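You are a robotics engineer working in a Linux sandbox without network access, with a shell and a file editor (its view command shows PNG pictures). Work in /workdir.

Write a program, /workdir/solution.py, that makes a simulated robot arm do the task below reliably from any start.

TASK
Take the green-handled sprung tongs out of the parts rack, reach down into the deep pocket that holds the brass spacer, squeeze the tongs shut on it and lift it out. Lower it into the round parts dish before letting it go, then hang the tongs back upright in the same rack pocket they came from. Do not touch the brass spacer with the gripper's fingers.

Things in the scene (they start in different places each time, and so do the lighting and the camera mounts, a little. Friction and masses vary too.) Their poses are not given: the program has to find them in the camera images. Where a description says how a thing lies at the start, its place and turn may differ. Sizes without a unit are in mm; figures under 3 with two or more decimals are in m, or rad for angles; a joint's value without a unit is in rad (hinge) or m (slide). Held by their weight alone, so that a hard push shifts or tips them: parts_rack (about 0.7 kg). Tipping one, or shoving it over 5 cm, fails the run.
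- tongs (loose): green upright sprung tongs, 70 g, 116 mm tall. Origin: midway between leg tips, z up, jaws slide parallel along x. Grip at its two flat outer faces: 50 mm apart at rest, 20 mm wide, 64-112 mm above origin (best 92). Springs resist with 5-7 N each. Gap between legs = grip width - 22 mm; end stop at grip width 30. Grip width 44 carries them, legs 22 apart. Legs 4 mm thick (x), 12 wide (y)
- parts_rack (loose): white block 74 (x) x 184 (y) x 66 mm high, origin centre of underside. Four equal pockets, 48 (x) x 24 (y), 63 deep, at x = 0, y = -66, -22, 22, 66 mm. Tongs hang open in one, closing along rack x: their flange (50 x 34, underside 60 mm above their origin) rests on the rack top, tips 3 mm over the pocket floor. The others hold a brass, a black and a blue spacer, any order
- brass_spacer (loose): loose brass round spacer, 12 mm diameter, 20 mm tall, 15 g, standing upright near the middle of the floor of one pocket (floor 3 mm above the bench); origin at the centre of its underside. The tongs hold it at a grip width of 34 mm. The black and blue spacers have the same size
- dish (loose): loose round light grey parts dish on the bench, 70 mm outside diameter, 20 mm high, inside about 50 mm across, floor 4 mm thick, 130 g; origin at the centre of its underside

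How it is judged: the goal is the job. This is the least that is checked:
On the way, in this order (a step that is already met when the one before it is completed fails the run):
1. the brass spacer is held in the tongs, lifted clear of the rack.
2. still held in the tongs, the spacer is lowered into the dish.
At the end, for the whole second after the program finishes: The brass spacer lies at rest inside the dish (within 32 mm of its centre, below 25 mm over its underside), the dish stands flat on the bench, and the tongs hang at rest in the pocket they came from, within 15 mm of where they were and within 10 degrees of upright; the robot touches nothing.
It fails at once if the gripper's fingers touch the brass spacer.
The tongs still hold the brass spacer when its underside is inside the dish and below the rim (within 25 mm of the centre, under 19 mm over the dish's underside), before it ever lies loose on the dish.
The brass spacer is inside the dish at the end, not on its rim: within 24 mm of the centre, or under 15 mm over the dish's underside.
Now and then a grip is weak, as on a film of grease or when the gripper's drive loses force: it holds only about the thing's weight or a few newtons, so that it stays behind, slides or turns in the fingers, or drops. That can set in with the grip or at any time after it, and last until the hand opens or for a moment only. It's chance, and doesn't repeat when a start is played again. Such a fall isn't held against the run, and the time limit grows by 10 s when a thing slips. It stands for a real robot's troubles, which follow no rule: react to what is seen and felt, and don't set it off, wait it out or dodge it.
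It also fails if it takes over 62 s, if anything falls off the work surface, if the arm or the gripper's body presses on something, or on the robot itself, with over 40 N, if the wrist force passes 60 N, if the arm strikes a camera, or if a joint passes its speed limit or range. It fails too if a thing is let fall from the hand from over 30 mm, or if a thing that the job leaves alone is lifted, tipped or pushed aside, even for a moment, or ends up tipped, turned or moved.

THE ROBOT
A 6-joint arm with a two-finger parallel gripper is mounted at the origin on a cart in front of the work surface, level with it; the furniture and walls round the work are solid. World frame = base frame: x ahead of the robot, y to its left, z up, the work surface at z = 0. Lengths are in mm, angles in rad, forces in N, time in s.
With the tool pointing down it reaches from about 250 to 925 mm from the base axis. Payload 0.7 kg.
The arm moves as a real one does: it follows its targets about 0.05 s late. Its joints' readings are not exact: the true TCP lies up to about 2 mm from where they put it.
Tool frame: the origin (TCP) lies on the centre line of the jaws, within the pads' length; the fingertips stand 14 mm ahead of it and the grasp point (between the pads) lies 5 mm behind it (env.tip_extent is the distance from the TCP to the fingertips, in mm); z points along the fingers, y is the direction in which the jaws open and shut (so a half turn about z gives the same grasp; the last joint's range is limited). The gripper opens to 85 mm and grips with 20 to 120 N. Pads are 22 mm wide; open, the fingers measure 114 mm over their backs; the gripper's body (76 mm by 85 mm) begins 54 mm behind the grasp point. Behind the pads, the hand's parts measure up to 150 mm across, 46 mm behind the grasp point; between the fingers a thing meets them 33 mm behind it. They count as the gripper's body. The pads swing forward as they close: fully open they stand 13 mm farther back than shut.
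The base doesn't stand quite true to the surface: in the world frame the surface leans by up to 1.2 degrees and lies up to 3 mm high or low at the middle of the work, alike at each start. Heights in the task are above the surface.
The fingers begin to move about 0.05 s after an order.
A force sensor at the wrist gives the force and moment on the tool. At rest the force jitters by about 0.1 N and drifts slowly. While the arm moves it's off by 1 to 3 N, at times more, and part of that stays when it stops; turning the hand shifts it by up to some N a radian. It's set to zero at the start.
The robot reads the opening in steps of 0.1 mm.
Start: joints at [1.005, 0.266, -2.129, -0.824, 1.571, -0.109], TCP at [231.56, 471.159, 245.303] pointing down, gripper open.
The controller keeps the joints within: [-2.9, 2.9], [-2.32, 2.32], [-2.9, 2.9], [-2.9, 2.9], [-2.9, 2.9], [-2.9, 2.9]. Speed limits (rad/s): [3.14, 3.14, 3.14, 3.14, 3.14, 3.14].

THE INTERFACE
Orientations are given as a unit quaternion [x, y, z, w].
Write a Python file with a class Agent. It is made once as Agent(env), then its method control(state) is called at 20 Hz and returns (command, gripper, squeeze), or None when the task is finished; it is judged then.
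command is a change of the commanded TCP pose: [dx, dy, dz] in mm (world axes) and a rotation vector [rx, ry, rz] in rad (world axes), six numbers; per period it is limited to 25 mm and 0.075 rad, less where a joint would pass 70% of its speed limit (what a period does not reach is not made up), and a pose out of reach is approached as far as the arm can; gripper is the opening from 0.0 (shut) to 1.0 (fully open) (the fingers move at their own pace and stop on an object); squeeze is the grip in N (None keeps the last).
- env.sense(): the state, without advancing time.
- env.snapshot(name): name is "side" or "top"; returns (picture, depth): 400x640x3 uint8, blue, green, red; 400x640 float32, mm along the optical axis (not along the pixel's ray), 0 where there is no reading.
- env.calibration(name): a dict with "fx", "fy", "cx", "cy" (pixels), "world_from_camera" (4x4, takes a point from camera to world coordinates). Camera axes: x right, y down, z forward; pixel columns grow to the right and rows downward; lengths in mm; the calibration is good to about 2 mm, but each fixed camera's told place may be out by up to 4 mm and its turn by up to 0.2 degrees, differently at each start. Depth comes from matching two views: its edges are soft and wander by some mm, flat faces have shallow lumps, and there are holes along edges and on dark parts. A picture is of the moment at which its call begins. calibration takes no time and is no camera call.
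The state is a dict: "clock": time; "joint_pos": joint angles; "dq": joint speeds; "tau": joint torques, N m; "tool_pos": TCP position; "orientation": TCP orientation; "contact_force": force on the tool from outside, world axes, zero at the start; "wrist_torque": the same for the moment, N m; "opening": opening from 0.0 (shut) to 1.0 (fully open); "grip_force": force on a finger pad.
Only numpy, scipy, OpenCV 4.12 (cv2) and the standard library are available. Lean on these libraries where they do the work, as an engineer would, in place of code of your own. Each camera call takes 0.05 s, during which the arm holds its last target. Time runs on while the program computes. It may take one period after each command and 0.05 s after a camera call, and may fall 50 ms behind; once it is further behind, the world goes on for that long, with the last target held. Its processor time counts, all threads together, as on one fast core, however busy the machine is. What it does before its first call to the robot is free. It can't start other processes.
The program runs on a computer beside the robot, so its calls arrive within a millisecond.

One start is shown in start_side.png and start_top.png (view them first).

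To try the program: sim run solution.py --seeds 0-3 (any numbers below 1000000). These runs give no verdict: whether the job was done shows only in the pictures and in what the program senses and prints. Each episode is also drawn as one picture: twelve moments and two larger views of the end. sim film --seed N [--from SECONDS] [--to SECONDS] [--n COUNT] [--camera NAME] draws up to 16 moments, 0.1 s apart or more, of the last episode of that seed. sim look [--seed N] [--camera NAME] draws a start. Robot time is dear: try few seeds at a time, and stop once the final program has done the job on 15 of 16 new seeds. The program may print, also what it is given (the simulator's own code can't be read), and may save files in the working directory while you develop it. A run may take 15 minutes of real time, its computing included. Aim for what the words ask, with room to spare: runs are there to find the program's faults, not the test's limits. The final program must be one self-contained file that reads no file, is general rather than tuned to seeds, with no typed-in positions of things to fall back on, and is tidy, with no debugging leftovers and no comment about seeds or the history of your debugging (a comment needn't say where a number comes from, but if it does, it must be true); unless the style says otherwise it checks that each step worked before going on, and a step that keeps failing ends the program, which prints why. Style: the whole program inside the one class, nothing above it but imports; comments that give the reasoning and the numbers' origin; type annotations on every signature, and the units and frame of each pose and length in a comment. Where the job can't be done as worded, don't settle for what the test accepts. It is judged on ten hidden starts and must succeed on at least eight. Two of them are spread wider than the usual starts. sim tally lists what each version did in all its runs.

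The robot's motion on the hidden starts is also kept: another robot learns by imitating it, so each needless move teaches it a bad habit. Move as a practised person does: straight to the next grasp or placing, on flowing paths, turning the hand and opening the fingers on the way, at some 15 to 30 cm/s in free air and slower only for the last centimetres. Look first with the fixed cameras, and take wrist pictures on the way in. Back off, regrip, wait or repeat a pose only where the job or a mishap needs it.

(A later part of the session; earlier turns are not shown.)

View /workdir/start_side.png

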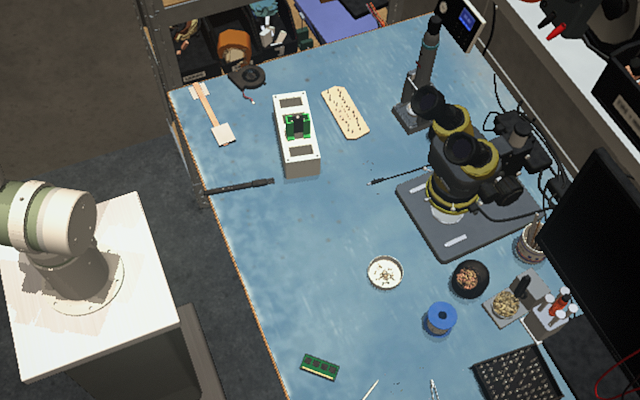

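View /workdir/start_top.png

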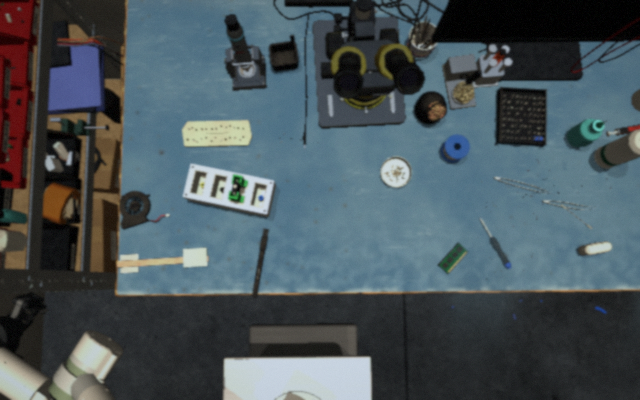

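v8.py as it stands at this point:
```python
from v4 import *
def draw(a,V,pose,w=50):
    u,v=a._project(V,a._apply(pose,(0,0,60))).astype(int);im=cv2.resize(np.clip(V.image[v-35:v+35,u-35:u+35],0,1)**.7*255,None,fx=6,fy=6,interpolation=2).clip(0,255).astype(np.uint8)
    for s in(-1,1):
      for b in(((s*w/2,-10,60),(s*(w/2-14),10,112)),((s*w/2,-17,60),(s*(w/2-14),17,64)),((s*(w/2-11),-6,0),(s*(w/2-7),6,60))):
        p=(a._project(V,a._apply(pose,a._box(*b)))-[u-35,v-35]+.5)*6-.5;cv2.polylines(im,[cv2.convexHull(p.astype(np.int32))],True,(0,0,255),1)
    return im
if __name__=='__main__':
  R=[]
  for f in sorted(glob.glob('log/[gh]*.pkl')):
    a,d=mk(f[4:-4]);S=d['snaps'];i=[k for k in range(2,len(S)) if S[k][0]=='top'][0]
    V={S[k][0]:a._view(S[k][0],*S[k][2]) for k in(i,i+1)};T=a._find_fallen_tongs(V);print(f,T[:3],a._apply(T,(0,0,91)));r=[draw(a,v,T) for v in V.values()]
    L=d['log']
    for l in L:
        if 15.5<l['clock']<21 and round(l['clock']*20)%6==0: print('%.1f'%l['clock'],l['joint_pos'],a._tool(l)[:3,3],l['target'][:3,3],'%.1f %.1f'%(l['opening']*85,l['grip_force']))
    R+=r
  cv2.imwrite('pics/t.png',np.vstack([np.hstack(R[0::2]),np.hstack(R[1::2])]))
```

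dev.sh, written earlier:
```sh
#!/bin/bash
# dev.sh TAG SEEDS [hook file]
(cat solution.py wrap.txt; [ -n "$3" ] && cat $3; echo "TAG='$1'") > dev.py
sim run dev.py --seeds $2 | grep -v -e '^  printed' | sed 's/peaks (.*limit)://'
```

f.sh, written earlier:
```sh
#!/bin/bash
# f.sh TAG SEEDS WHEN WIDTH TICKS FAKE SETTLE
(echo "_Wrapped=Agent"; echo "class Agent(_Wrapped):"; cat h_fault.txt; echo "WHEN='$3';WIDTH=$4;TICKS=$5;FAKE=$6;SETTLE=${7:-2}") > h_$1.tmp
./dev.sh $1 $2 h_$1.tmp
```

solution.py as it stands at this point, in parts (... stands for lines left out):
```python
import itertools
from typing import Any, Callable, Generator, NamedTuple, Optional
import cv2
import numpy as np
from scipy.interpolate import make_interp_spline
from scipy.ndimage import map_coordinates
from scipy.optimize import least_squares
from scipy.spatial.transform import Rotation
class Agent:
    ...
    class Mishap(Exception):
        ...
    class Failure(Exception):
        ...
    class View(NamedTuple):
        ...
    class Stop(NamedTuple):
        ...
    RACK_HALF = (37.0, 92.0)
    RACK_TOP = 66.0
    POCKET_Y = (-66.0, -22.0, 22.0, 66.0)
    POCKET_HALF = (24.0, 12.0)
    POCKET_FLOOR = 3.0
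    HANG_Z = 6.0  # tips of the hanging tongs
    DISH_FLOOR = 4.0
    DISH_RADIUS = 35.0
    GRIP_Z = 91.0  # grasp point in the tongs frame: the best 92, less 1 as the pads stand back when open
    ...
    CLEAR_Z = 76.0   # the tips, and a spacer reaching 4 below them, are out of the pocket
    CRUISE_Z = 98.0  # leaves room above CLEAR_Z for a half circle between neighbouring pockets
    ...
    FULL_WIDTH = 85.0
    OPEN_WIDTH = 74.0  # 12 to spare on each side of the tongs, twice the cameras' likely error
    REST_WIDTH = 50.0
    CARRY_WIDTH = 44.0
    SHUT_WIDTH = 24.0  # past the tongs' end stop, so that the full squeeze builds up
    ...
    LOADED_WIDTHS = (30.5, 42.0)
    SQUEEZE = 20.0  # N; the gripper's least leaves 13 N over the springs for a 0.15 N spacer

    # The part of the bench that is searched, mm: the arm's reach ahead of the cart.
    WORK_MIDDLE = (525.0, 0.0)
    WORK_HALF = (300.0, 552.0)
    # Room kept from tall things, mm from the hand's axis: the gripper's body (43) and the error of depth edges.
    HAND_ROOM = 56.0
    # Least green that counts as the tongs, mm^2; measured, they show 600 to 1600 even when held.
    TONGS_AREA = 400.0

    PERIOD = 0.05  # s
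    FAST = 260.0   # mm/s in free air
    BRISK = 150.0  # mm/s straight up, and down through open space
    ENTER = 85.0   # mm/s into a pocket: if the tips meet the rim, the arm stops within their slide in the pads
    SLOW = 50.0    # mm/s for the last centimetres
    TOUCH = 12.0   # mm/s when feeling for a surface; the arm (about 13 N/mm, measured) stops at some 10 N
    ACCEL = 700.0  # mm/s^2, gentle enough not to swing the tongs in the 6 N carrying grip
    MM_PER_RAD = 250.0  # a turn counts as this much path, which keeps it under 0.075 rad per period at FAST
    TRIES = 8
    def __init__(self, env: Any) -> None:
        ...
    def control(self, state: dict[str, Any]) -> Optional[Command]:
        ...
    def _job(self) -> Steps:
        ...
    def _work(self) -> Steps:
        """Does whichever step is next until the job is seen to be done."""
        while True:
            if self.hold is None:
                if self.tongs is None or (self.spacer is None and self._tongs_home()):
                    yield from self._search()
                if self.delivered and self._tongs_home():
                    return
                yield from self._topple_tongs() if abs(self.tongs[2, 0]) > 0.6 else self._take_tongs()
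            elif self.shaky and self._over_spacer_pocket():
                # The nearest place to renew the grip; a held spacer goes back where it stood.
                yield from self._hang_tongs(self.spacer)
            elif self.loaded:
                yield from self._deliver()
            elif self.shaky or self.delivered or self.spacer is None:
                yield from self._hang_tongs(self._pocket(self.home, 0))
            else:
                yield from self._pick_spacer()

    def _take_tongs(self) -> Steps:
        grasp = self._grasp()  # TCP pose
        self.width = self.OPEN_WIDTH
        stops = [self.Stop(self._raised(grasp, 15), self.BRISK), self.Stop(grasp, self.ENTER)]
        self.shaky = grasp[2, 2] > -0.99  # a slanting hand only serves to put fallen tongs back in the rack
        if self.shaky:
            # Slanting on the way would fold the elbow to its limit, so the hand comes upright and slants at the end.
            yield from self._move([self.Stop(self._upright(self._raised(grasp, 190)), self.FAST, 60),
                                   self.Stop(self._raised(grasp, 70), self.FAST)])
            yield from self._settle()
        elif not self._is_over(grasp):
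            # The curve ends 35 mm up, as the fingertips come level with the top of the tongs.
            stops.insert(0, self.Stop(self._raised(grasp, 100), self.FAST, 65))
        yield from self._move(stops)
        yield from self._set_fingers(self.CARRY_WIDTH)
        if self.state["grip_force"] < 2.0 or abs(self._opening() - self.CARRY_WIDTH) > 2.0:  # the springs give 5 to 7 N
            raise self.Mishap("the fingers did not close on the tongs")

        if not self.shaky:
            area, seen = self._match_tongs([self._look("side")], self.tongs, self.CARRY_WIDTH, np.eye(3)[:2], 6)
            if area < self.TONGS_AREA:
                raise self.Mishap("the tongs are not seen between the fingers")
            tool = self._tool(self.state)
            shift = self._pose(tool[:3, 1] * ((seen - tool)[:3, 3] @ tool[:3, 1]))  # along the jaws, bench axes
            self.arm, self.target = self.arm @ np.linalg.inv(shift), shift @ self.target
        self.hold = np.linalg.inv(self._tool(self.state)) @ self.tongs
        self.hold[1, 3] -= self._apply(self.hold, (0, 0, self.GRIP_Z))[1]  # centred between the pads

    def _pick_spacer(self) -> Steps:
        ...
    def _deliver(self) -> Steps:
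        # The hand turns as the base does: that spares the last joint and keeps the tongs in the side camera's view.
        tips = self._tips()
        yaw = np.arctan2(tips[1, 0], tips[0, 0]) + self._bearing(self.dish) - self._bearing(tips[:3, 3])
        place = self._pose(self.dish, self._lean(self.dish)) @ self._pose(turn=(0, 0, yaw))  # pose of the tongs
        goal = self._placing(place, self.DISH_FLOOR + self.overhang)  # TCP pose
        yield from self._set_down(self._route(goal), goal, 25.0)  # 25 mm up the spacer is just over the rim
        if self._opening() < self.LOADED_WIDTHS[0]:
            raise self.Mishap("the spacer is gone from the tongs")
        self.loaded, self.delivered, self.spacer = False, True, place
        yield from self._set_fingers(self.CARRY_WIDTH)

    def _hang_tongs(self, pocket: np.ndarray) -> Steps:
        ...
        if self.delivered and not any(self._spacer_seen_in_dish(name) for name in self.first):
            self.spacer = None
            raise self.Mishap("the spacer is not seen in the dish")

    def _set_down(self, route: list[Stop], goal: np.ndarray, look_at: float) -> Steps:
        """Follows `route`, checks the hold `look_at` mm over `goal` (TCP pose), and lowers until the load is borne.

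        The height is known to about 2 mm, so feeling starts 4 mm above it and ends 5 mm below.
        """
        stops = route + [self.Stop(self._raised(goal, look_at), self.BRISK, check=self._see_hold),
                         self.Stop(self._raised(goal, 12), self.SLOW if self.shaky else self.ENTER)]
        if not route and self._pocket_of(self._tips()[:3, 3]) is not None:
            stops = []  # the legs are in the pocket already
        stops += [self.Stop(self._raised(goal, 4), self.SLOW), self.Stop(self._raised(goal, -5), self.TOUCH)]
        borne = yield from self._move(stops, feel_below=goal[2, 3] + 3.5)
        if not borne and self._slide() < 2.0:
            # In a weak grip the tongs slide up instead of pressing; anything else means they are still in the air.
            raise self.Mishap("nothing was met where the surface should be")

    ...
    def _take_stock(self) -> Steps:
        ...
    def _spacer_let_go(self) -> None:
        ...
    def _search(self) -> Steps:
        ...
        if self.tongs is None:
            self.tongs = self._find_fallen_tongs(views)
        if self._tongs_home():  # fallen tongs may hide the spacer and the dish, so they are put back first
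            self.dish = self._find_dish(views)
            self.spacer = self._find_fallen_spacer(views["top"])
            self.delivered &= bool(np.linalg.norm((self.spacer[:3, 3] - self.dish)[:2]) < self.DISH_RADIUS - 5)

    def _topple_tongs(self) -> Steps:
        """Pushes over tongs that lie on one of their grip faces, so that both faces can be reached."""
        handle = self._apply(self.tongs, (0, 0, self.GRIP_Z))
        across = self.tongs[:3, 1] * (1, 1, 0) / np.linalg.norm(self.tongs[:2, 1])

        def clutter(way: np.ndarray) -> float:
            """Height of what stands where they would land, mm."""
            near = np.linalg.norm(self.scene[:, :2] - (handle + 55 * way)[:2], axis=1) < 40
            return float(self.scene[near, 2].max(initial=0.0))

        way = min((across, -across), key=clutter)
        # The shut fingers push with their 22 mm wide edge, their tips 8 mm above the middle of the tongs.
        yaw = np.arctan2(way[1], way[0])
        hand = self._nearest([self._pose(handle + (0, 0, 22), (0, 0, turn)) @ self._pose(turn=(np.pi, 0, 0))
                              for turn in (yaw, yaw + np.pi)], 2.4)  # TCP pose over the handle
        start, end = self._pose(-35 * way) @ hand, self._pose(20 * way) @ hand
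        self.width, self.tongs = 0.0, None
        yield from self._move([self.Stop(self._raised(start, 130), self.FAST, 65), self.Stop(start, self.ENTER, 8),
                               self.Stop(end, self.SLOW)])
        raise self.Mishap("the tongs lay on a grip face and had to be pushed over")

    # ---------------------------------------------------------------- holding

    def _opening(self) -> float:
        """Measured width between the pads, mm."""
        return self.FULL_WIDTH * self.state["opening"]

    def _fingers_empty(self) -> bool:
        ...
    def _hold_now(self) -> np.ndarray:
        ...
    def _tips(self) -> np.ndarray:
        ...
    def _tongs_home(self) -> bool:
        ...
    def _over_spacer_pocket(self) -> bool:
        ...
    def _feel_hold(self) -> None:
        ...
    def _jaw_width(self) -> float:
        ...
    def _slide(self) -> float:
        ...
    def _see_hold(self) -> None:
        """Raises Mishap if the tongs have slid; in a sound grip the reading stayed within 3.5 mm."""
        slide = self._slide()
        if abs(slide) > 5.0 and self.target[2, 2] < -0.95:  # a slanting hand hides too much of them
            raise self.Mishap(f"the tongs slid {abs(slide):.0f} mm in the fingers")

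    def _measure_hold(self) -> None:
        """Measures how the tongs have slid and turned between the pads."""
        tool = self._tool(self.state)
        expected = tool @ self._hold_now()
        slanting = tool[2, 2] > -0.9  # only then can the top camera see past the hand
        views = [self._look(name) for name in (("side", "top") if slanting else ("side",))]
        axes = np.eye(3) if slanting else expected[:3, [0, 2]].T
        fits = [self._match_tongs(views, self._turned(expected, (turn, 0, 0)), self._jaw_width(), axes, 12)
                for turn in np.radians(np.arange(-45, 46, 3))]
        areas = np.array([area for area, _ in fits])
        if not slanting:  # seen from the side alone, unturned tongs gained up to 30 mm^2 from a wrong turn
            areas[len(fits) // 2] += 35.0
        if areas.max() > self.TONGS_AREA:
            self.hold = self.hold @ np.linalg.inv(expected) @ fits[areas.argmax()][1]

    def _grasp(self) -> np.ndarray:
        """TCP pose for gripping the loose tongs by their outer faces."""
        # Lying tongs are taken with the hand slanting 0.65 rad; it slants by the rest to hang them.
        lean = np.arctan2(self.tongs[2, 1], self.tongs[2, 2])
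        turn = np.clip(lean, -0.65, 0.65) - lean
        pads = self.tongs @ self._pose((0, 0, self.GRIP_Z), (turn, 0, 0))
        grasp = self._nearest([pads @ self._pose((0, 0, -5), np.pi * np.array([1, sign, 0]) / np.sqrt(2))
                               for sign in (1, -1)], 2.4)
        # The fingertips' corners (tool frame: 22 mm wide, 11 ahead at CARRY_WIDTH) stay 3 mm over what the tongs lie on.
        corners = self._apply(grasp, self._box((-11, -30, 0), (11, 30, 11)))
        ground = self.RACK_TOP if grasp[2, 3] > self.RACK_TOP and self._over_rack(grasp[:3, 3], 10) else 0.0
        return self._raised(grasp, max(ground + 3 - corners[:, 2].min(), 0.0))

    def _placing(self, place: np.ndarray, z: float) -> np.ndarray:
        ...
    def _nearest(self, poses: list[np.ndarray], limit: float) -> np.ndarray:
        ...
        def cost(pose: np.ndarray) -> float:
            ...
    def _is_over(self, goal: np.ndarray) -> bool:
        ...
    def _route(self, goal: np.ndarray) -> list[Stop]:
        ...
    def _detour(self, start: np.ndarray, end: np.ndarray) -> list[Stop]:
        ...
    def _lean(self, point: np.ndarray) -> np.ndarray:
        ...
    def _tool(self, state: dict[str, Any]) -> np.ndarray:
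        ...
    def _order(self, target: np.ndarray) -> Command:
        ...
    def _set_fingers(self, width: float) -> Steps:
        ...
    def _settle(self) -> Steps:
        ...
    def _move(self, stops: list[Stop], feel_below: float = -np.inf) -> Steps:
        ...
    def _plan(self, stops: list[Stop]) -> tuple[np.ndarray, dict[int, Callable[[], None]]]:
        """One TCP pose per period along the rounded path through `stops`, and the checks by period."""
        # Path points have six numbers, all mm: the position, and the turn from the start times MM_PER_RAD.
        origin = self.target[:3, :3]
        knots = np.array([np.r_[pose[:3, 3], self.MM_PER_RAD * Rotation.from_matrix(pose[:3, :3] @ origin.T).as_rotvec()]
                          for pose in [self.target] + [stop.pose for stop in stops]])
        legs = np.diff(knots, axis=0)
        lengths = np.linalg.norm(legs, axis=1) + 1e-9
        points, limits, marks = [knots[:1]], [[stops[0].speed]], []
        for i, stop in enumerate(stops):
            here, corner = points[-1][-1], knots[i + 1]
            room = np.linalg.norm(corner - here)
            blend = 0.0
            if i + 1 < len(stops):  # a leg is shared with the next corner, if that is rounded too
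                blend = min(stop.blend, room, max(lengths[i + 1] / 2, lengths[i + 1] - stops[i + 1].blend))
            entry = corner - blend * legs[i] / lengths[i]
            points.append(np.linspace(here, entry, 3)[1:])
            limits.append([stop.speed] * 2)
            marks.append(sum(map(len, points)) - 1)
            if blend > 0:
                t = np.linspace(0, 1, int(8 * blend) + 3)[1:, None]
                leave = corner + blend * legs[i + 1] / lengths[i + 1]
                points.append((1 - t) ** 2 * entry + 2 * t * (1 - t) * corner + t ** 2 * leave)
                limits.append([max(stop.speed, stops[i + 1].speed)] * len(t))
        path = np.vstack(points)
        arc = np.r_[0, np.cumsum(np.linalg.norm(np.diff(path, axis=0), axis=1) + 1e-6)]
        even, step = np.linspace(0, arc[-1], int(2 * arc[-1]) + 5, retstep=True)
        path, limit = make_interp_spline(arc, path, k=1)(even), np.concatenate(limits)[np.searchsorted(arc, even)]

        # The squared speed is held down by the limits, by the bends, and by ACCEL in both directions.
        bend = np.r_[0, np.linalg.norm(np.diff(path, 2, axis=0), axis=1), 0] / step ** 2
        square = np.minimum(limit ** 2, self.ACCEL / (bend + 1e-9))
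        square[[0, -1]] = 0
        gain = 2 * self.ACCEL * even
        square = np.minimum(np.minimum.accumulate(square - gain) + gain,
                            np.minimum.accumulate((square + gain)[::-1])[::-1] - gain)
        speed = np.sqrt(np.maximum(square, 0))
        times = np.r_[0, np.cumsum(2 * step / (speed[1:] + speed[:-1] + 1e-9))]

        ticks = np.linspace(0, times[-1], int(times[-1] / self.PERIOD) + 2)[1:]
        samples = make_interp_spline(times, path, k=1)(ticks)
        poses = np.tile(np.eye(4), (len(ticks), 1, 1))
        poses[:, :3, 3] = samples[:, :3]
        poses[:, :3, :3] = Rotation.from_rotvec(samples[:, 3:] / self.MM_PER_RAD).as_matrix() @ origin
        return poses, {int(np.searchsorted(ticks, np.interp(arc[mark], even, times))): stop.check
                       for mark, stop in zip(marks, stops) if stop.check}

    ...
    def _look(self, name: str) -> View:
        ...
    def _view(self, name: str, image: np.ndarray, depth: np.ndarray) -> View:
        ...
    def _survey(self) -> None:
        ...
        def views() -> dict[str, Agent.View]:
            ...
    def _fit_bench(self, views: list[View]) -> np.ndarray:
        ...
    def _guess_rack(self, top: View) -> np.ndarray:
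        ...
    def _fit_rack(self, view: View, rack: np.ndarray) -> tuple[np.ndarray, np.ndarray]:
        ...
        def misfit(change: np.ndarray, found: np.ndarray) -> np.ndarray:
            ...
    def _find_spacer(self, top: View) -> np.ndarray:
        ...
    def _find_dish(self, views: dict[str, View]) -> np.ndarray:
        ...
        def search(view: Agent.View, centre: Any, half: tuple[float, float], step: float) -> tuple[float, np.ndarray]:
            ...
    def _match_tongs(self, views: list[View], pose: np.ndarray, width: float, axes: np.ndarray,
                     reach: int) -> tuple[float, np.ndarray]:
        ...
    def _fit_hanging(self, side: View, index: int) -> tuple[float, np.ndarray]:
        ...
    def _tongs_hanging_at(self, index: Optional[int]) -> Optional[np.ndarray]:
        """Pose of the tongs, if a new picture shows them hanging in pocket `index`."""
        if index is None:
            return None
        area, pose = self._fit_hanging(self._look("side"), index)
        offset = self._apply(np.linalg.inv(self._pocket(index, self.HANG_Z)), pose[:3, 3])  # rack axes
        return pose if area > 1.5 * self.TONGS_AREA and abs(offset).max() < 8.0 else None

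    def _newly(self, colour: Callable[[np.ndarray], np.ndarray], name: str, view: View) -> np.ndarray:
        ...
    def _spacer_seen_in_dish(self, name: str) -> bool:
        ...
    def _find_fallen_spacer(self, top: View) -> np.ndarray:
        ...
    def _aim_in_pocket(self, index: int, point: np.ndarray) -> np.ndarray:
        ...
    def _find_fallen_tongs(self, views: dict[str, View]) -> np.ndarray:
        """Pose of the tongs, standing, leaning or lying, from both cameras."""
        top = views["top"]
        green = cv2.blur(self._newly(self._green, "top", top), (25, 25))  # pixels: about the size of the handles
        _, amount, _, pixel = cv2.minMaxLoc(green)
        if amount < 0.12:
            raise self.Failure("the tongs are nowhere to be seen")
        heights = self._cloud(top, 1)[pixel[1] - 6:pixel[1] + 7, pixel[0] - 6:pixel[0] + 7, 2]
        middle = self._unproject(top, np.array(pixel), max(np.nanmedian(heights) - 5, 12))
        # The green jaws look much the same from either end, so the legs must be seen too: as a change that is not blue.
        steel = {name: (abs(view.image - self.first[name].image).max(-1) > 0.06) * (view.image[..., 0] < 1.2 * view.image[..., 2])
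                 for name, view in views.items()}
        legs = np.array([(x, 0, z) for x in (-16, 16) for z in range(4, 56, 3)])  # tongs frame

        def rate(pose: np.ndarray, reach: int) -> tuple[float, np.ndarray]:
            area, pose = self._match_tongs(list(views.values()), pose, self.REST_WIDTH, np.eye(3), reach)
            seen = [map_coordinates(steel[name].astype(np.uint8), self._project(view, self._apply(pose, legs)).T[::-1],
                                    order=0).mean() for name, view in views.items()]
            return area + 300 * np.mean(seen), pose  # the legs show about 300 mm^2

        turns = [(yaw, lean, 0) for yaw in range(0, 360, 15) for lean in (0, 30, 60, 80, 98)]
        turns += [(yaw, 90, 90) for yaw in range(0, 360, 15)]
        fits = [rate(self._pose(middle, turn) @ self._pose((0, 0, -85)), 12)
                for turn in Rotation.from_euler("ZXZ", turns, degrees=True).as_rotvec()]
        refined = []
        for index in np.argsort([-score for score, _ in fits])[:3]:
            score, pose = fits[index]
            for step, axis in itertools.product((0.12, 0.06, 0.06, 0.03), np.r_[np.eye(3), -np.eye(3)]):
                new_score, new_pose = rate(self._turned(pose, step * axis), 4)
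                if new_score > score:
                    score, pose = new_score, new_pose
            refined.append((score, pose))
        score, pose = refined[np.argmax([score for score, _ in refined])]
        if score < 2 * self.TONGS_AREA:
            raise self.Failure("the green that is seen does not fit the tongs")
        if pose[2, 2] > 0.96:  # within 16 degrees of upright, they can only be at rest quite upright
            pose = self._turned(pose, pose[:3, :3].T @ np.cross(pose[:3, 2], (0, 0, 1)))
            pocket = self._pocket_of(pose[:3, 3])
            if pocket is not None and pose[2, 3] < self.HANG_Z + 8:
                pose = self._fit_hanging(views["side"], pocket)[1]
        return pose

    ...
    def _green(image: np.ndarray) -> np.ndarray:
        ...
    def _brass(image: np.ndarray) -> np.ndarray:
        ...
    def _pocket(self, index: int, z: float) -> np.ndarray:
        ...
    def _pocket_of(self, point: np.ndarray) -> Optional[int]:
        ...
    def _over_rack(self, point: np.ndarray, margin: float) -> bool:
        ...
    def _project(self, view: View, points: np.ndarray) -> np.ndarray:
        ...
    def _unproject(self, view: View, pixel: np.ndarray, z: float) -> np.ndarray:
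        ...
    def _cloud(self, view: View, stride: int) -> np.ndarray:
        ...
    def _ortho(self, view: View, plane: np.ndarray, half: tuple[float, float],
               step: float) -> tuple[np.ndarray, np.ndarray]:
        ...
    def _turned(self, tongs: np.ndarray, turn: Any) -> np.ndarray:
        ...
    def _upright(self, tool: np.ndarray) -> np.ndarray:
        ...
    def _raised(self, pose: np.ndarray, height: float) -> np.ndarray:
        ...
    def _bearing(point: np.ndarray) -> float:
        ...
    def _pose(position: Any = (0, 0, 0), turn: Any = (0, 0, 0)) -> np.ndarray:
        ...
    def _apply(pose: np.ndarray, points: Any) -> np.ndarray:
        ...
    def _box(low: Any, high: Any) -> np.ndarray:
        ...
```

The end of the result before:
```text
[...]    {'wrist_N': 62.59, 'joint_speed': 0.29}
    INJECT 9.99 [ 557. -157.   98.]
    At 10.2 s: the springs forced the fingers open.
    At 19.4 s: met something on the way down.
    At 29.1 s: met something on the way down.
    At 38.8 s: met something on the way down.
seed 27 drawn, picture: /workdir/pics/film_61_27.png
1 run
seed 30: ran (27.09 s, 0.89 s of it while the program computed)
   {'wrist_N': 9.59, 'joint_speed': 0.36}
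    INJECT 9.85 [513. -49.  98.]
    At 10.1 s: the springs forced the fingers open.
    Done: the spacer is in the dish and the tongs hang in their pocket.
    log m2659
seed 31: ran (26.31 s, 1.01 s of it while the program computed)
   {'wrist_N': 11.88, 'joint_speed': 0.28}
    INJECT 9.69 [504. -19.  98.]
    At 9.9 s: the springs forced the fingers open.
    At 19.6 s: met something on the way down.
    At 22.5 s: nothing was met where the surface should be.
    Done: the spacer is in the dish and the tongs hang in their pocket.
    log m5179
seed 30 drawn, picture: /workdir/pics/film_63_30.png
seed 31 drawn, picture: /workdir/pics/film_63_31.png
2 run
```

```bash
cd /workdir; sim film --seed 27 --from 17 --to 20.5 --n 8; sim film --seed 31 --from 9.5 --to 26 --n 16
```

View /workdir/pics/film_61_27.png

View /workdir/pics/film_63_31.png

```text
picture: /workdir/pics/part_0_27.png
picture: /workdir/pics/part_1_31.png
```

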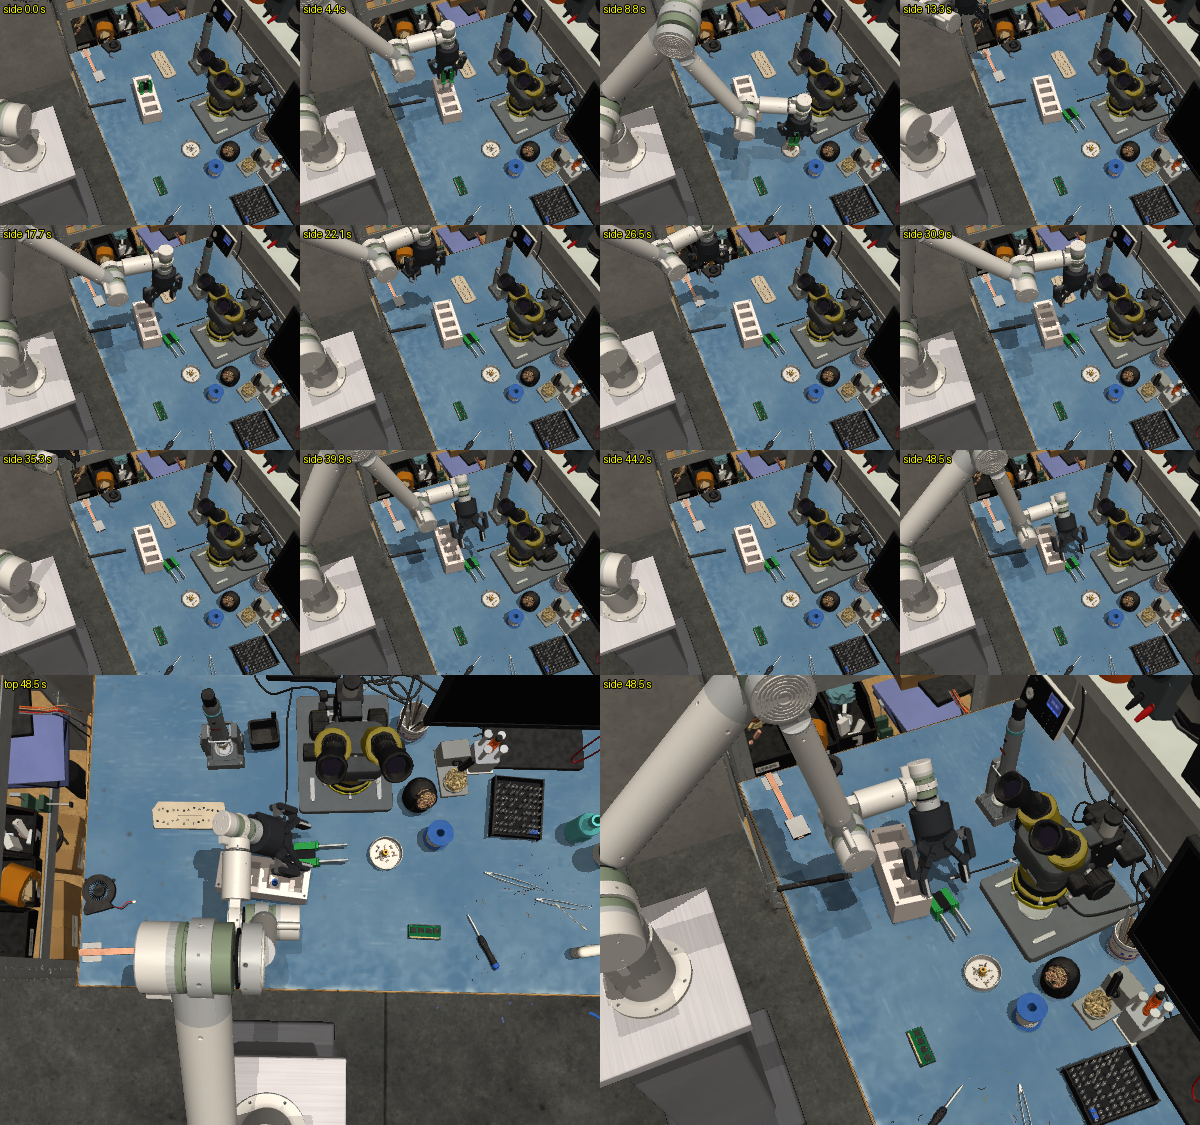

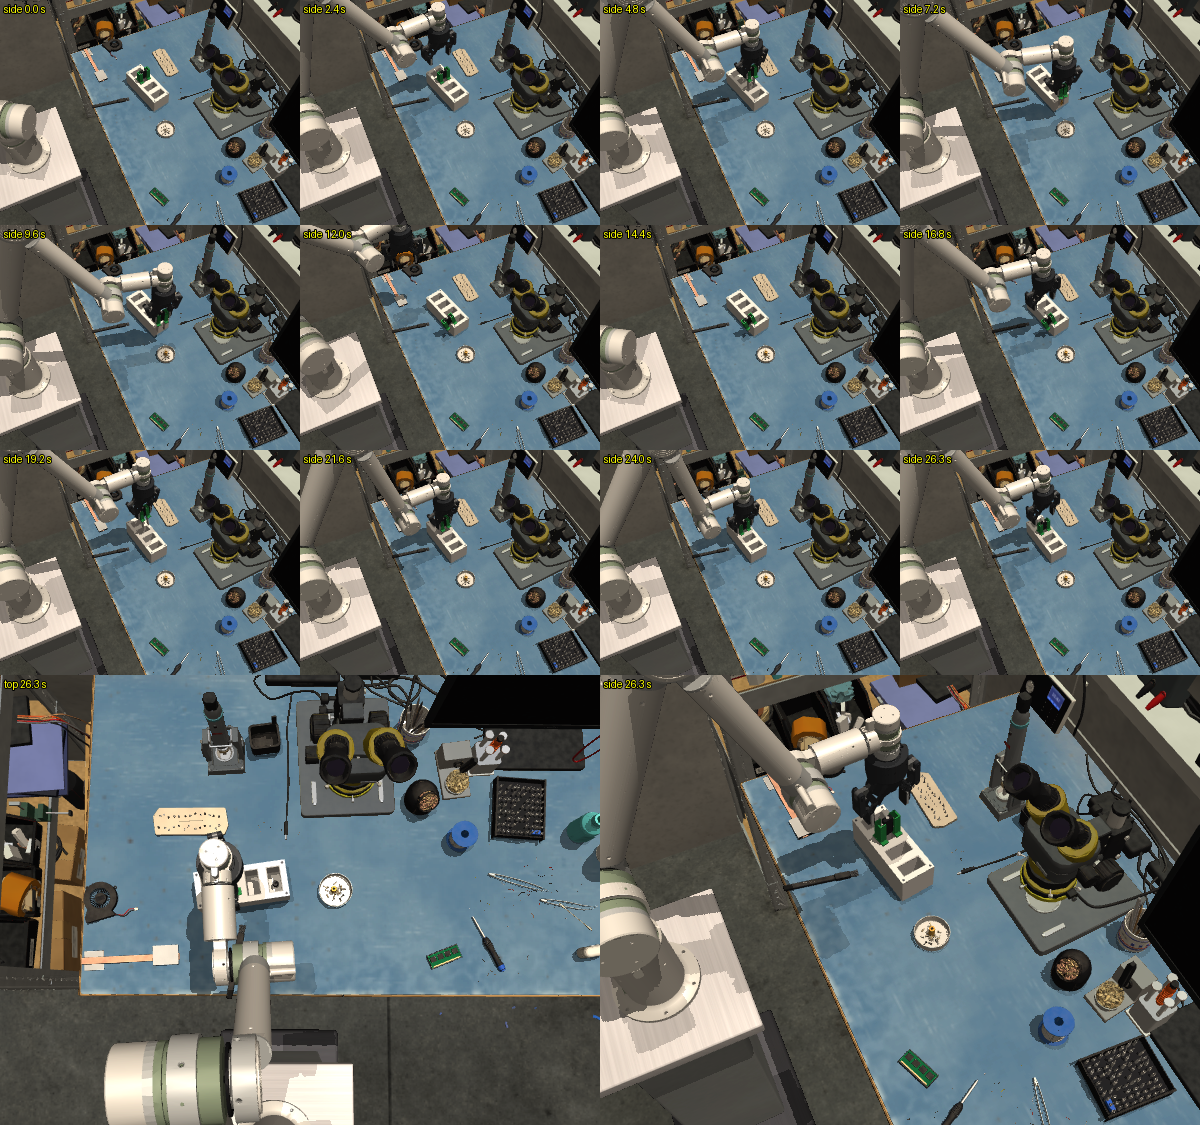

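```bash
cd /workdir; python3 - <<'E'
s=open('solution.py').read()
def rep(a,b):
    global s
    assert s.count(a)==1,a
    s=s.replace(a,b)
def cut(a,b,new):
    global s
    i=s.index(a);j=s.index(b,i);s=s[:i]+new+s[j:]
cut("        stops = [self.Stop(self._raised(grasp, 15)","        yield from self._set_fingers(self.CARRY_WIDTH)",'''        # A grip on fallen tongs is too uncertain to work with: it only serves to put them back in the rack.
        self.shaky = grasp[2, 2] > -0.99 or abs(self.tongs[2, 3] - self.HANG_Z) > 0.5
        stops = []
        if self.shaky:
            # Slanting on the way would fold the elbow to its limit, so the hand comes upright and slants at the end.
            yield from self._move([self.Stop(self._upright(self._raised(grasp, 150)), self.FAST, 40),
                                   self.Stop(self._raised(grasp, 70), self.FAST)])
            yield from self._settle()
        elif not self._is_over(grasp):
            # The curve ends 35 mm up, as the fingertips come level with the top of the tongs.
            stops = [self.Stop(self._raised(grasp, 100), self.FAST, 65), self.Stop(self._raised(grasp, 15), self.BRISK)]
        yield from self._move(stops + [self.Stop(grasp, self.SLOW if self.shaky else self.ENTER)])
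''')
rep('''        return self._raised(grasp, max(ground + 3 - corners[:, 2].min(), 0.0))
''','''        grasp = self._raised(grasp, max(ground + 3 - corners[:, 2].min(), 0.0))
        # Tool frame: the open fingers' backs, the knuckles and the front of the body.
        hand = np.vstack([self._box((-x, -y, z), (x, y, z)) * (1, share, 1) for share in (0.3, 0.65, 1)
                          for x, y, z in ((11, 52, 0), (11, 57, -25), (18, 75, -50), (38, 43, -59))])
        if any(point[2] < self.RACK_TOP and self._over_rack(point, 2) for point in self._apply(grasp, hand)):
            raise self.Failure("the tongs have fallen too close to the rack for the hand to reach them")
        return grasp
''')
rep('''        The height is known to about 2 mm, so feeling starts 4 mm above it and ends 5 mm below.
        """
''','''        The height is known to about 2 mm, or 5 after a slip; feeling starts twice that far above it.
        """
        margin = 10.0 if self.shaky else 4.0
''')
rep("stops += [self.Stop(self._raised(goal, 4), self.SLOW), self.Stop(self._raised(goal, -5), self.TOUCH)]",
"stops += [self.Stop(self._raised(goal, margin), self.SLOW), self.Stop(self._raised(goal, -margin - 1), self.TOUCH)]")
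rep("goal[2, 3] + 3.5","goal[2, 3] + margin - 0.5")
cut("        if pose[2, 2] > 0.96:","        return pose\n",'''        pocket = self._pocket_of(pose[:3, 3])
        if pocket is not None and pose[2, 2] > 0.98 and pose[2, 3] < self.HANG_Z + 5:  # upright to 11 degrees, and fully down
            pose = self._fit_hanging(views["side"], pocket)[1]
''')
rep("unturned tongs gained up to 30 mm^2","unturned tongs gained up to 34 mm^2")
rep("the reading stayed within 3.5 mm","the reading stayed within 4 mm")
rep("they show 600 to 1600 even when held","they show 480 to 1600, held or not")
open('solution.py','w').write(s)
E
cat > h_edge.txt <<'E'
    once=False
    def _hang_tongs(s,p):
        if not s.once:
            s.once=True
            pl=s._pose((s.dish[0]-70,s.dish[1]-75,0))@s._pose(turn=(0,0,-.6))@s._pose(turn=(0,-.75,0))
            g=s._placing(pl,20)
            yield from s._move([s.Stop(s._raised(s.target,80),150,30),s.Stop(s._raised(g,60),200,30),s.Stop(g,80)])
            s.hold=None;s.tongs=None
            yield from s._set_fingers(85)
            yield from s._move([s.Stop(s.target@s._pose((0,0,-60)),200)])
            return
        yield from super()._hang_tongs(p)
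E
./dev.sh n 24 h_edge.txt; ./f.sh o 32-33 'not s.loaded and z>90' 60 5 0
```

```text
seed 24: ran (61.95 s, 3.05 s of it while the program computed)
   {'wrist_N': 10.82, 'joint_speed': 0.7}
    At 22.0 s: the tongs lay on a grip face and had to be pushed over.
    At 33.0 s: the tongs lay on a grip face and had to be pushed over.
    At 43.4 s: the tongs lay on a grip face and had to be pushed over.
    At 53.9 s: the tongs lay on a grip face and had to be pushed over.
    log n4393
seed 24 drawn, picture: /workdir/pics/film_64_24.png
1 run
seed 32: ran (36.65 s, 0.8 s of it while the program computed)
   {'wrist_N': 14.89, 'joint_speed': 0.41}
    INJECT 3.88 [535. 199.  93.]
    At 4.1 s: the springs forced the fingers open.
    At 4.6 s: the tongs slipped out of the fingers.
    Done: the spacer is in the dish and the tongs hang in their pocket.
    log o8808
seed 33: ran (20.96 s, 0.26 s of it while the program computed)
   {'wrist_N': 12.37, 'joint_speed': 0.28}
    INJECT 3.85 [494. 163.  93.]
    At 4.0 s: the springs forced the fingers open.
    Done: the spacer is in the dish and the tongs hang in their pocket.
    log o5956
seed 32 drawn, picture: /workdir/pics/film_66_32.png
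seed 33 drawn, picture: /workdir/pics/film_66_33.png
2 run
```

View /workdir/pics/film_64_24.png

```bash
cd /workdir; cat > v10.py <<'E'
from v8 import *
a,d=mk('n4393');S=d['snaps'];R=[]
for i in range(2,len(S)-1):
  if S[i][0]=='top':
    V={S[k][0]:a._view(S[k][0],*S[k][2]) for k in(i,i+1)};T=a._find_fallen_tongs(V);print(T[2,:3],a._apply(T,(0,0,91)));R.append(np.vstack([draw(a,v,T) for v in V.values()]))
cv2.imwrite('pics/t.png',np.hstack(R))
for l in d['log']:
    if 20.5<l['clock']<23 and round(l['clock']*20)%2==0: print('%.1f'%l['clock'],l['joint_pos'],a._tool(l)[:3,3],l['target'][:3,3],l['contact_force'])
E
python3 v10.py
```

View /workdir/pics/t.png

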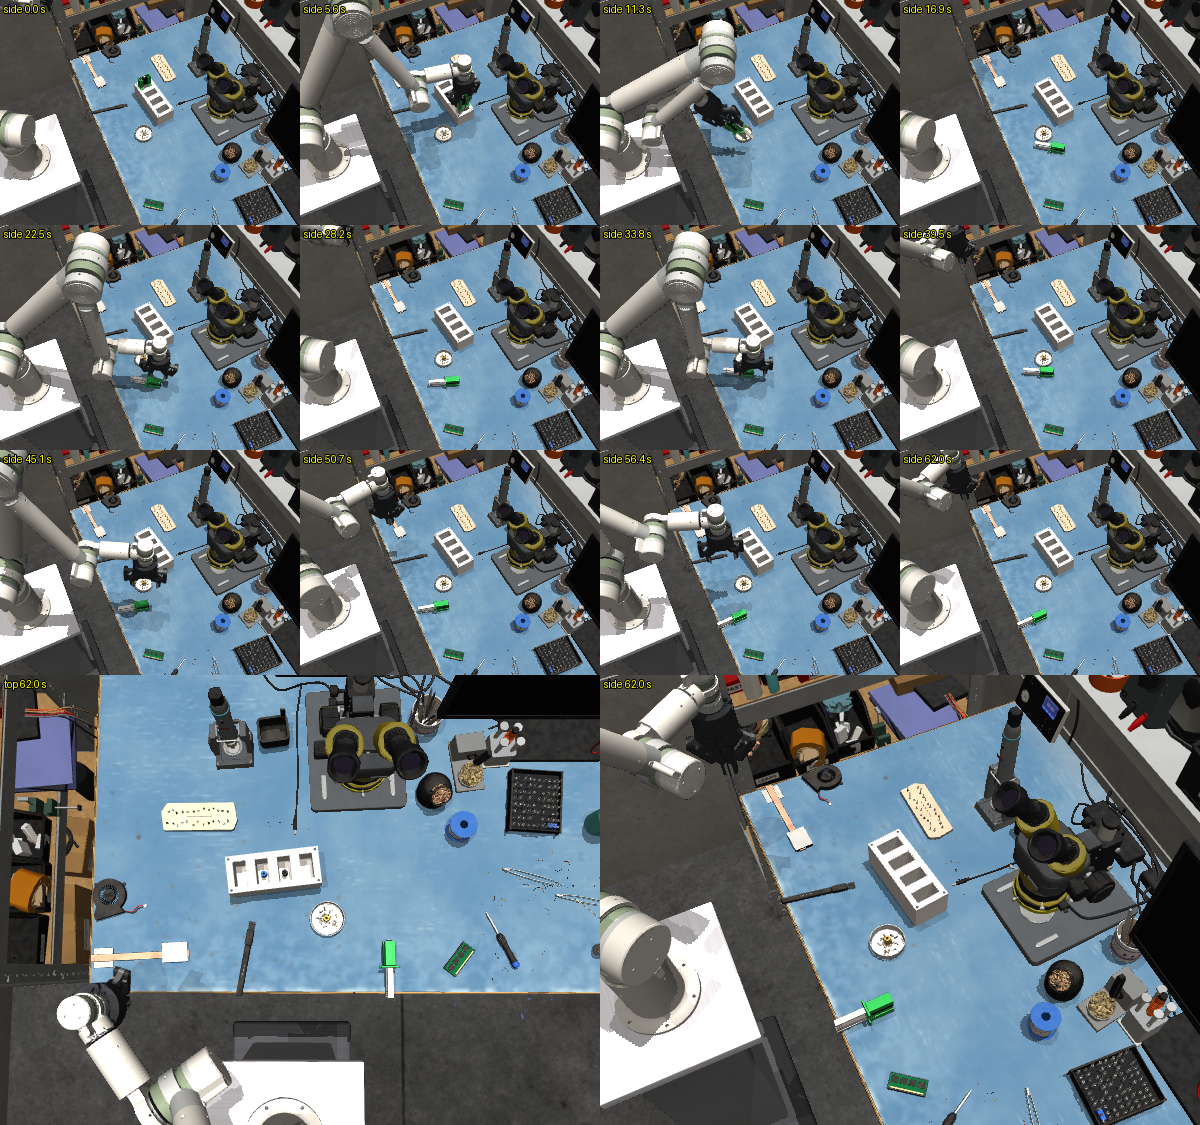

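```text
[ 1.   -0.03  0.  ] [ 457.09 -173.72   28.17]
[ 1.    0.   -0.03] [ 424.08 -195.44   27.72]
[1. 0. 0.] [ 420.62 -151.41   27.29]
[ 1.   -0.   -0.03] [ 388.95 -175.9    27.  ]
[ 1.    0.   -0.03] [ 366.65 -208.51   27.5 ]
20.5 [-0.4   0.63 -2.33 -1.4   1.56 -1.35] [ 481.68 -144.03   86.62] [ 477.22 -145.08   78.16] [-0.82 -0.1   0.15]
20.6 [-0.4   0.66 -2.34 -1.43  1.56 -1.35] [ 481.32 -144.19   77.62] [ 477.22 -145.08   69.7 ] [-1.04 -0.46 -0.23]
20.7 [-0.4   0.68 -2.34 -1.45  1.55 -1.35] [ 481.17 -144.26   68.89] [ 477.22 -145.08   61.24] [0.69 0.55 0.83]
20.8 [-0.4   0.71 -2.34 -1.48  1.55 -1.35] [ 481.07 -144.28   60.28] [ 476.59 -145.98   53.36] [-0.12 -0.09  0.28]
20.9 [-0.4   0.73 -2.34 -1.5   1.55 -1.36] [ 480.17 -145.09   52.24] [ 473.29 -150.67   50.22] [-0.25 -0.35 -1.8 ]
21.0 [-0.41  0.74 -2.35 -1.52  1.55 -1.37] [ 476.58 -149.36   48.46] [ 470.33 -154.89   50.17] [ 0.26 -0.13 -0.35]
21.1 [-0.42  0.74 -2.35 -1.52  1.55 -1.38] [ 473.35 -154.22   48.3 ] [ 467.46 -158.96   50.17] [-0.6   0.06  0.41]
21.2 [-0.43  0.74 -2.36 -1.53  1.55 -1.39] [ 470.47 -158.33   48.16] [ 464.6  -163.03   50.17] [-0.57 -0.26 -0.1 ]
21.3 [-0.44  0.74 -2.36 -1.53  1.55 -1.4 ] [ 467.52 -162.26   47.97] [ 461.74 -167.11   50.17] [ 0.34  0.99 -0.73]
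21.4 [-0.45  0.74 -2.36 -1.53  1.55 -1.41] [ 464.66 -166.3    48.  ] [ 458.87 -171.18   50.17] [-0.54  0.17 -0.6 ]
21.5 [-0.46  0.74 -2.37 -1.54  1.55 -1.42] [ 461.99 -170.42   48.57] [ 456.01 -175.25   50.17] [0.44 0.17 0.4 ]
21.6 [-0.47  0.74 -2.37 -1.54  1.55 -1.43] [ 459.35 -174.61   49.12] [ 453.15 -179.33   50.17] [ 0.1   0.35 -0.08]
21.7 [-0.48  0.74 -2.38 -1.55  1.55 -1.44] [ 456.61 -178.74   49.45] [ 450.28 -183.4    50.17] [-0.28 -0.03 -0.55]
21.8 [-0.49  0.74 -2.38 -1.55  1.55 -1.45] [ 453.8  -182.84   49.6 ] [ 447.42 -187.47   50.17] [0.52 0.99 0.13]
21.9 [-0.5   0.74 -2.38 -1.55  1.55 -1.46] [ 450.98 -186.94   49.69] [ 445.59 -190.08   50.17] [-0.39  0.11 -0.34]
22.0 [-0.51  0.74 -2.38 -1.55  1.55 -1.47] [ 449.09 -189.65   49.69] [ 445.59 -190.08   50.17] [-0.34  0.14  0.19]
22.1 [-0.51  0.74 -2.38 -1.55  1.55 -1.47] [ 449.03 -189.77   49.73] [ 445.59 -190.08   50.17] [ 0.11  0.35 -0.08]
22.2 [-0.51  0.74 -2.38 -1.55  1.55 -1.47] [ 449.04 -189.77   49.71] [ 445.59 -190.08   50.17] [ 0.18  0.52 -0.02]
22.3 [-0.51  0.74 -2.38 -1.55  1.55 -1.47] [ 449.04 -189.74   49.72] [ 445.59 -190.08   50.17] [0.21 0.25 0.11]
22.4 [-0.51  0.74 -2.38 -1.55  1.55 -1.47] [ 449.06 -189.77   49.73] [ 445.59 -190.08   50.17] [ 0.16  0.39 -0.01]
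22.5 [-0.51  0.74 -2.38 -1.55  1.55 -1.47] [ 449.06 -189.78   49.74] [ 445.59 -190.08   50.17] [ 0.11  0.27 -0.1 ]
22.6 [-0.51  0.74 -2.38 -1.55  1.55 -1.47] [ 449.05 -189.75   49.72] [ 445.59 -190.08   50.17] [ 0.07  0.51 -0.01]
22.7 [-0.51  0.74 -2.38 -1.55  1.55 -1.47] [ 449.04 -189.75   49.71] [ 445.59 -190.08   50.17] [0.3  0.52 0.04]
22.8 [-0.51  0.74 -2.38 -1.55  1.55 -1.47] [ 449.09 -189.79   49.84] [ 445.59 -190.08   53.64] [-0.13  0.56 -0.65]
22.9 [-0.51  0.73 -2.38 -1.55  1.55 -1.47] [ 449.25 -189.95   53.18] [ 445.59 -190.08   64.04] [-0.16 -0.65 -0.7 ]
```

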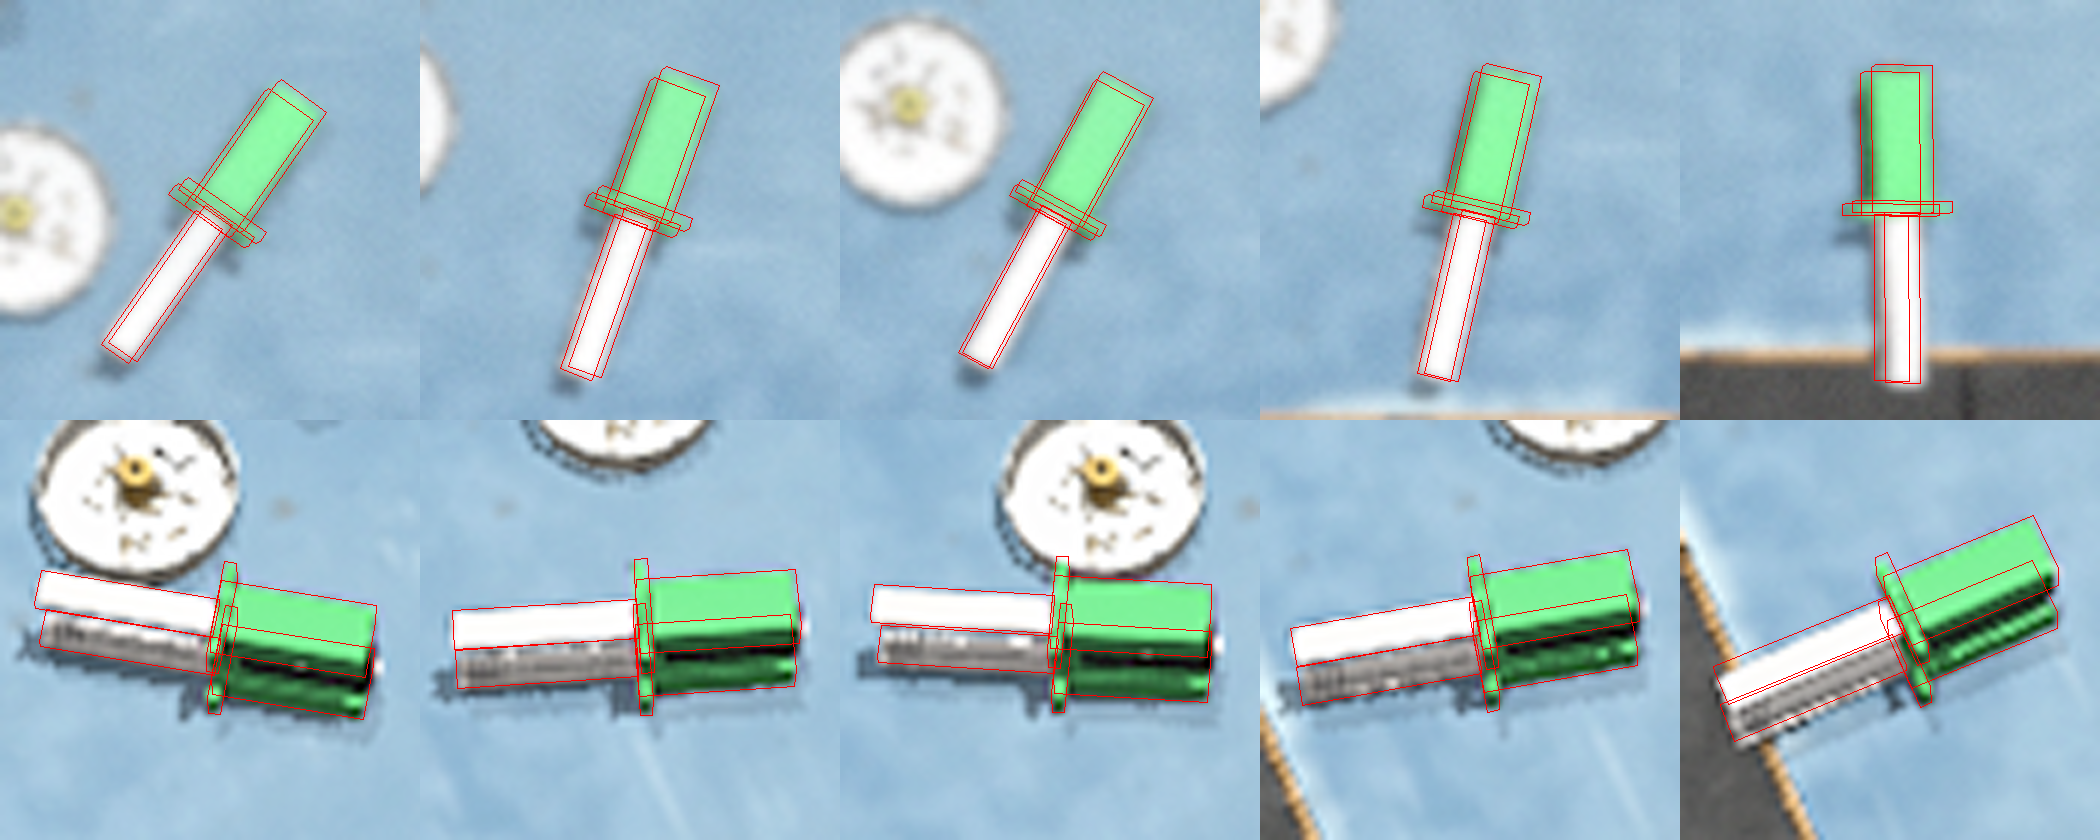

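```bash
cd /workdir; python3 - <<'E'
s=open('solution.py').read()
def rep(a,b):
    global s
    assert s.count(a)==1,a
    s=s.replace(a,b)
def cut(a,b,new):
    global s
    i=s.index(a);j=s.index(b,i);s=s[:i]+new+s[j:]
cut("    def _topple_tongs","    # ---------------------------------------------------------------- holding",'''    def _roll_tongs(self) -> Steps:
        """Rolls over tongs that lie on one of their grip faces, so that both faces can be reached."""
        handle = self._apply(self.tongs, (0, 0, self.GRIP_Z))  # 25 mm above what they lie on
        across = self.tongs[:3, 1] * (1, 1, 0) / np.linalg.norm(self.tongs[:2, 1])

        def clutter(way: np.ndarray) -> float:
            """Height of what stands where the hand would lean, mm."""
            near = np.linalg.norm(self.scene[:, :2] - (handle + 100 * way)[:2], axis=1) < 70
            return float(self.scene[near, 2].max(initial=0.0))

        way = min((across, -across), key=clutter)
        # TCP pose that pinches the 20 mm sides of the upper jaw.
        pinch = self._nearest([self._pose(handle + (0, 0, 15), (0, 0, self._bearing(way) + turn))
                               @ self._pose(turn=(np.pi, 0, 0)) for turn in (-np.pi / 2, np.pi / 2)], 2.4)
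        # They roll about the flange's corner, lifted 4 mm, and fall the rest of the way from about 0.5 rad on.
        corner = handle + 17 * way - (0, 0, 25)
        rolled = [self._pose(corner + (0, 0, 4), turn * np.cross((0, 0, 1), way)) @ self._pose(-corner) @ pinch
                  for turn in (0.0, 0.4, 0.8)]
        self._check_room(pinch)
        self._check_room(rolled[-1])
        self.width, self.tongs = 44.0, None
        yield from self._move([self.Stop(self._raised(pinch, 110), self.FAST, 65), self.Stop(pinch, self.ENTER)])
        yield from self._set_fingers(10.0)
        yield from self._move([self.Stop(pose, self.BRISK, 10) for pose in rolled])
        yield from self._set_fingers(44.0)
        yield from self._move([self.Stop(self.target @ self._pose((0, 0, -50)), self.BRISK)])
        raise self.Mishap("the tongs lay on a grip face and had to be rolled over")

    def _check_room(self, tool: np.ndarray) -> None:
        """Raises Failure if the open hand at the TCP pose `tool` would run into the rack."""
        # Tool frame, mm: the fingers' backs, the knuckles and the front of the body.
        hand = np.vstack([self._box((-x, -y, z), (x, y, z)) * (1, share, 1) for share in (0.3, 0.65, 1)
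                          for x, y, z in ((11, 52, 0), (11, 57, -25), (18, 75, -50), (38, 43, -59))])
        if any(point[2] < self.RACK_TOP and self._over_rack(point, 2) for point in self._apply(tool, hand)):
            raise self.Failure("the tongs have fallen too close to the rack for the hand to reach them")

''')
rep("self._topple_tongs()","self._roll_tongs()")
i=s.index("        # Tool frame: the open fingers' backs");j=s.index("        return grasp\n",i);s=s[:i]+"        self._check_room(grasp)\n"+s[j:]
open('solution.py','w').write(s)
E
./dev.sh n 24 h_edge.txt;  ./f.sh p 34-35 's.loaded and dd<3 and z<40' 60 5 0
```

```text
seed 24: ran (61.98 s, 2.43 s of it while the program computed)
   {'wrist_N': 10.82, 'joint_speed': 0.7}
    At 24.0 s: the tongs lay on a grip face and had to be rolled over.
    At 37.5 s: the tongs lay on a grip face and had to be rolled over.
    At 51.1 s: the tongs lay on a grip face and had to be rolled over.
    log n4393
seed 24 drawn, picture: /workdir/pics/film_67_24.png
1 run
seed 34: ran (16.6 s, 0.2 s of it while the program computed)
   {'wrist_N': 17.61, 'joint_speed': 0.25}
    INJECT 8.55 [ 426. -180.   40.]
    At 8.8 s: the tongs lost the spacer.
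    Done: the spacer is in the dish and the tongs hang in their pocket.
    log p7093
seed 35: ran (16.19 s, 0.34 s of it while the program computed)
   {'wrist_N': 17.35, 'joint_speed': 0.23}
    INJECT 7.92 [ 540. -213.   39.]
    At 8.2 s: the tongs lost the spacer.
    At 8.6 s: the tongs lost the spacer.
    Done: the spacer is in the dish and the tongs hang in their pocket.
    log p9987
seed 34 drawn, picture: /workdir/pics/film_69_34.png
seed 35 drawn, picture: /workdir/pics/film_69_35.png
2 run
```

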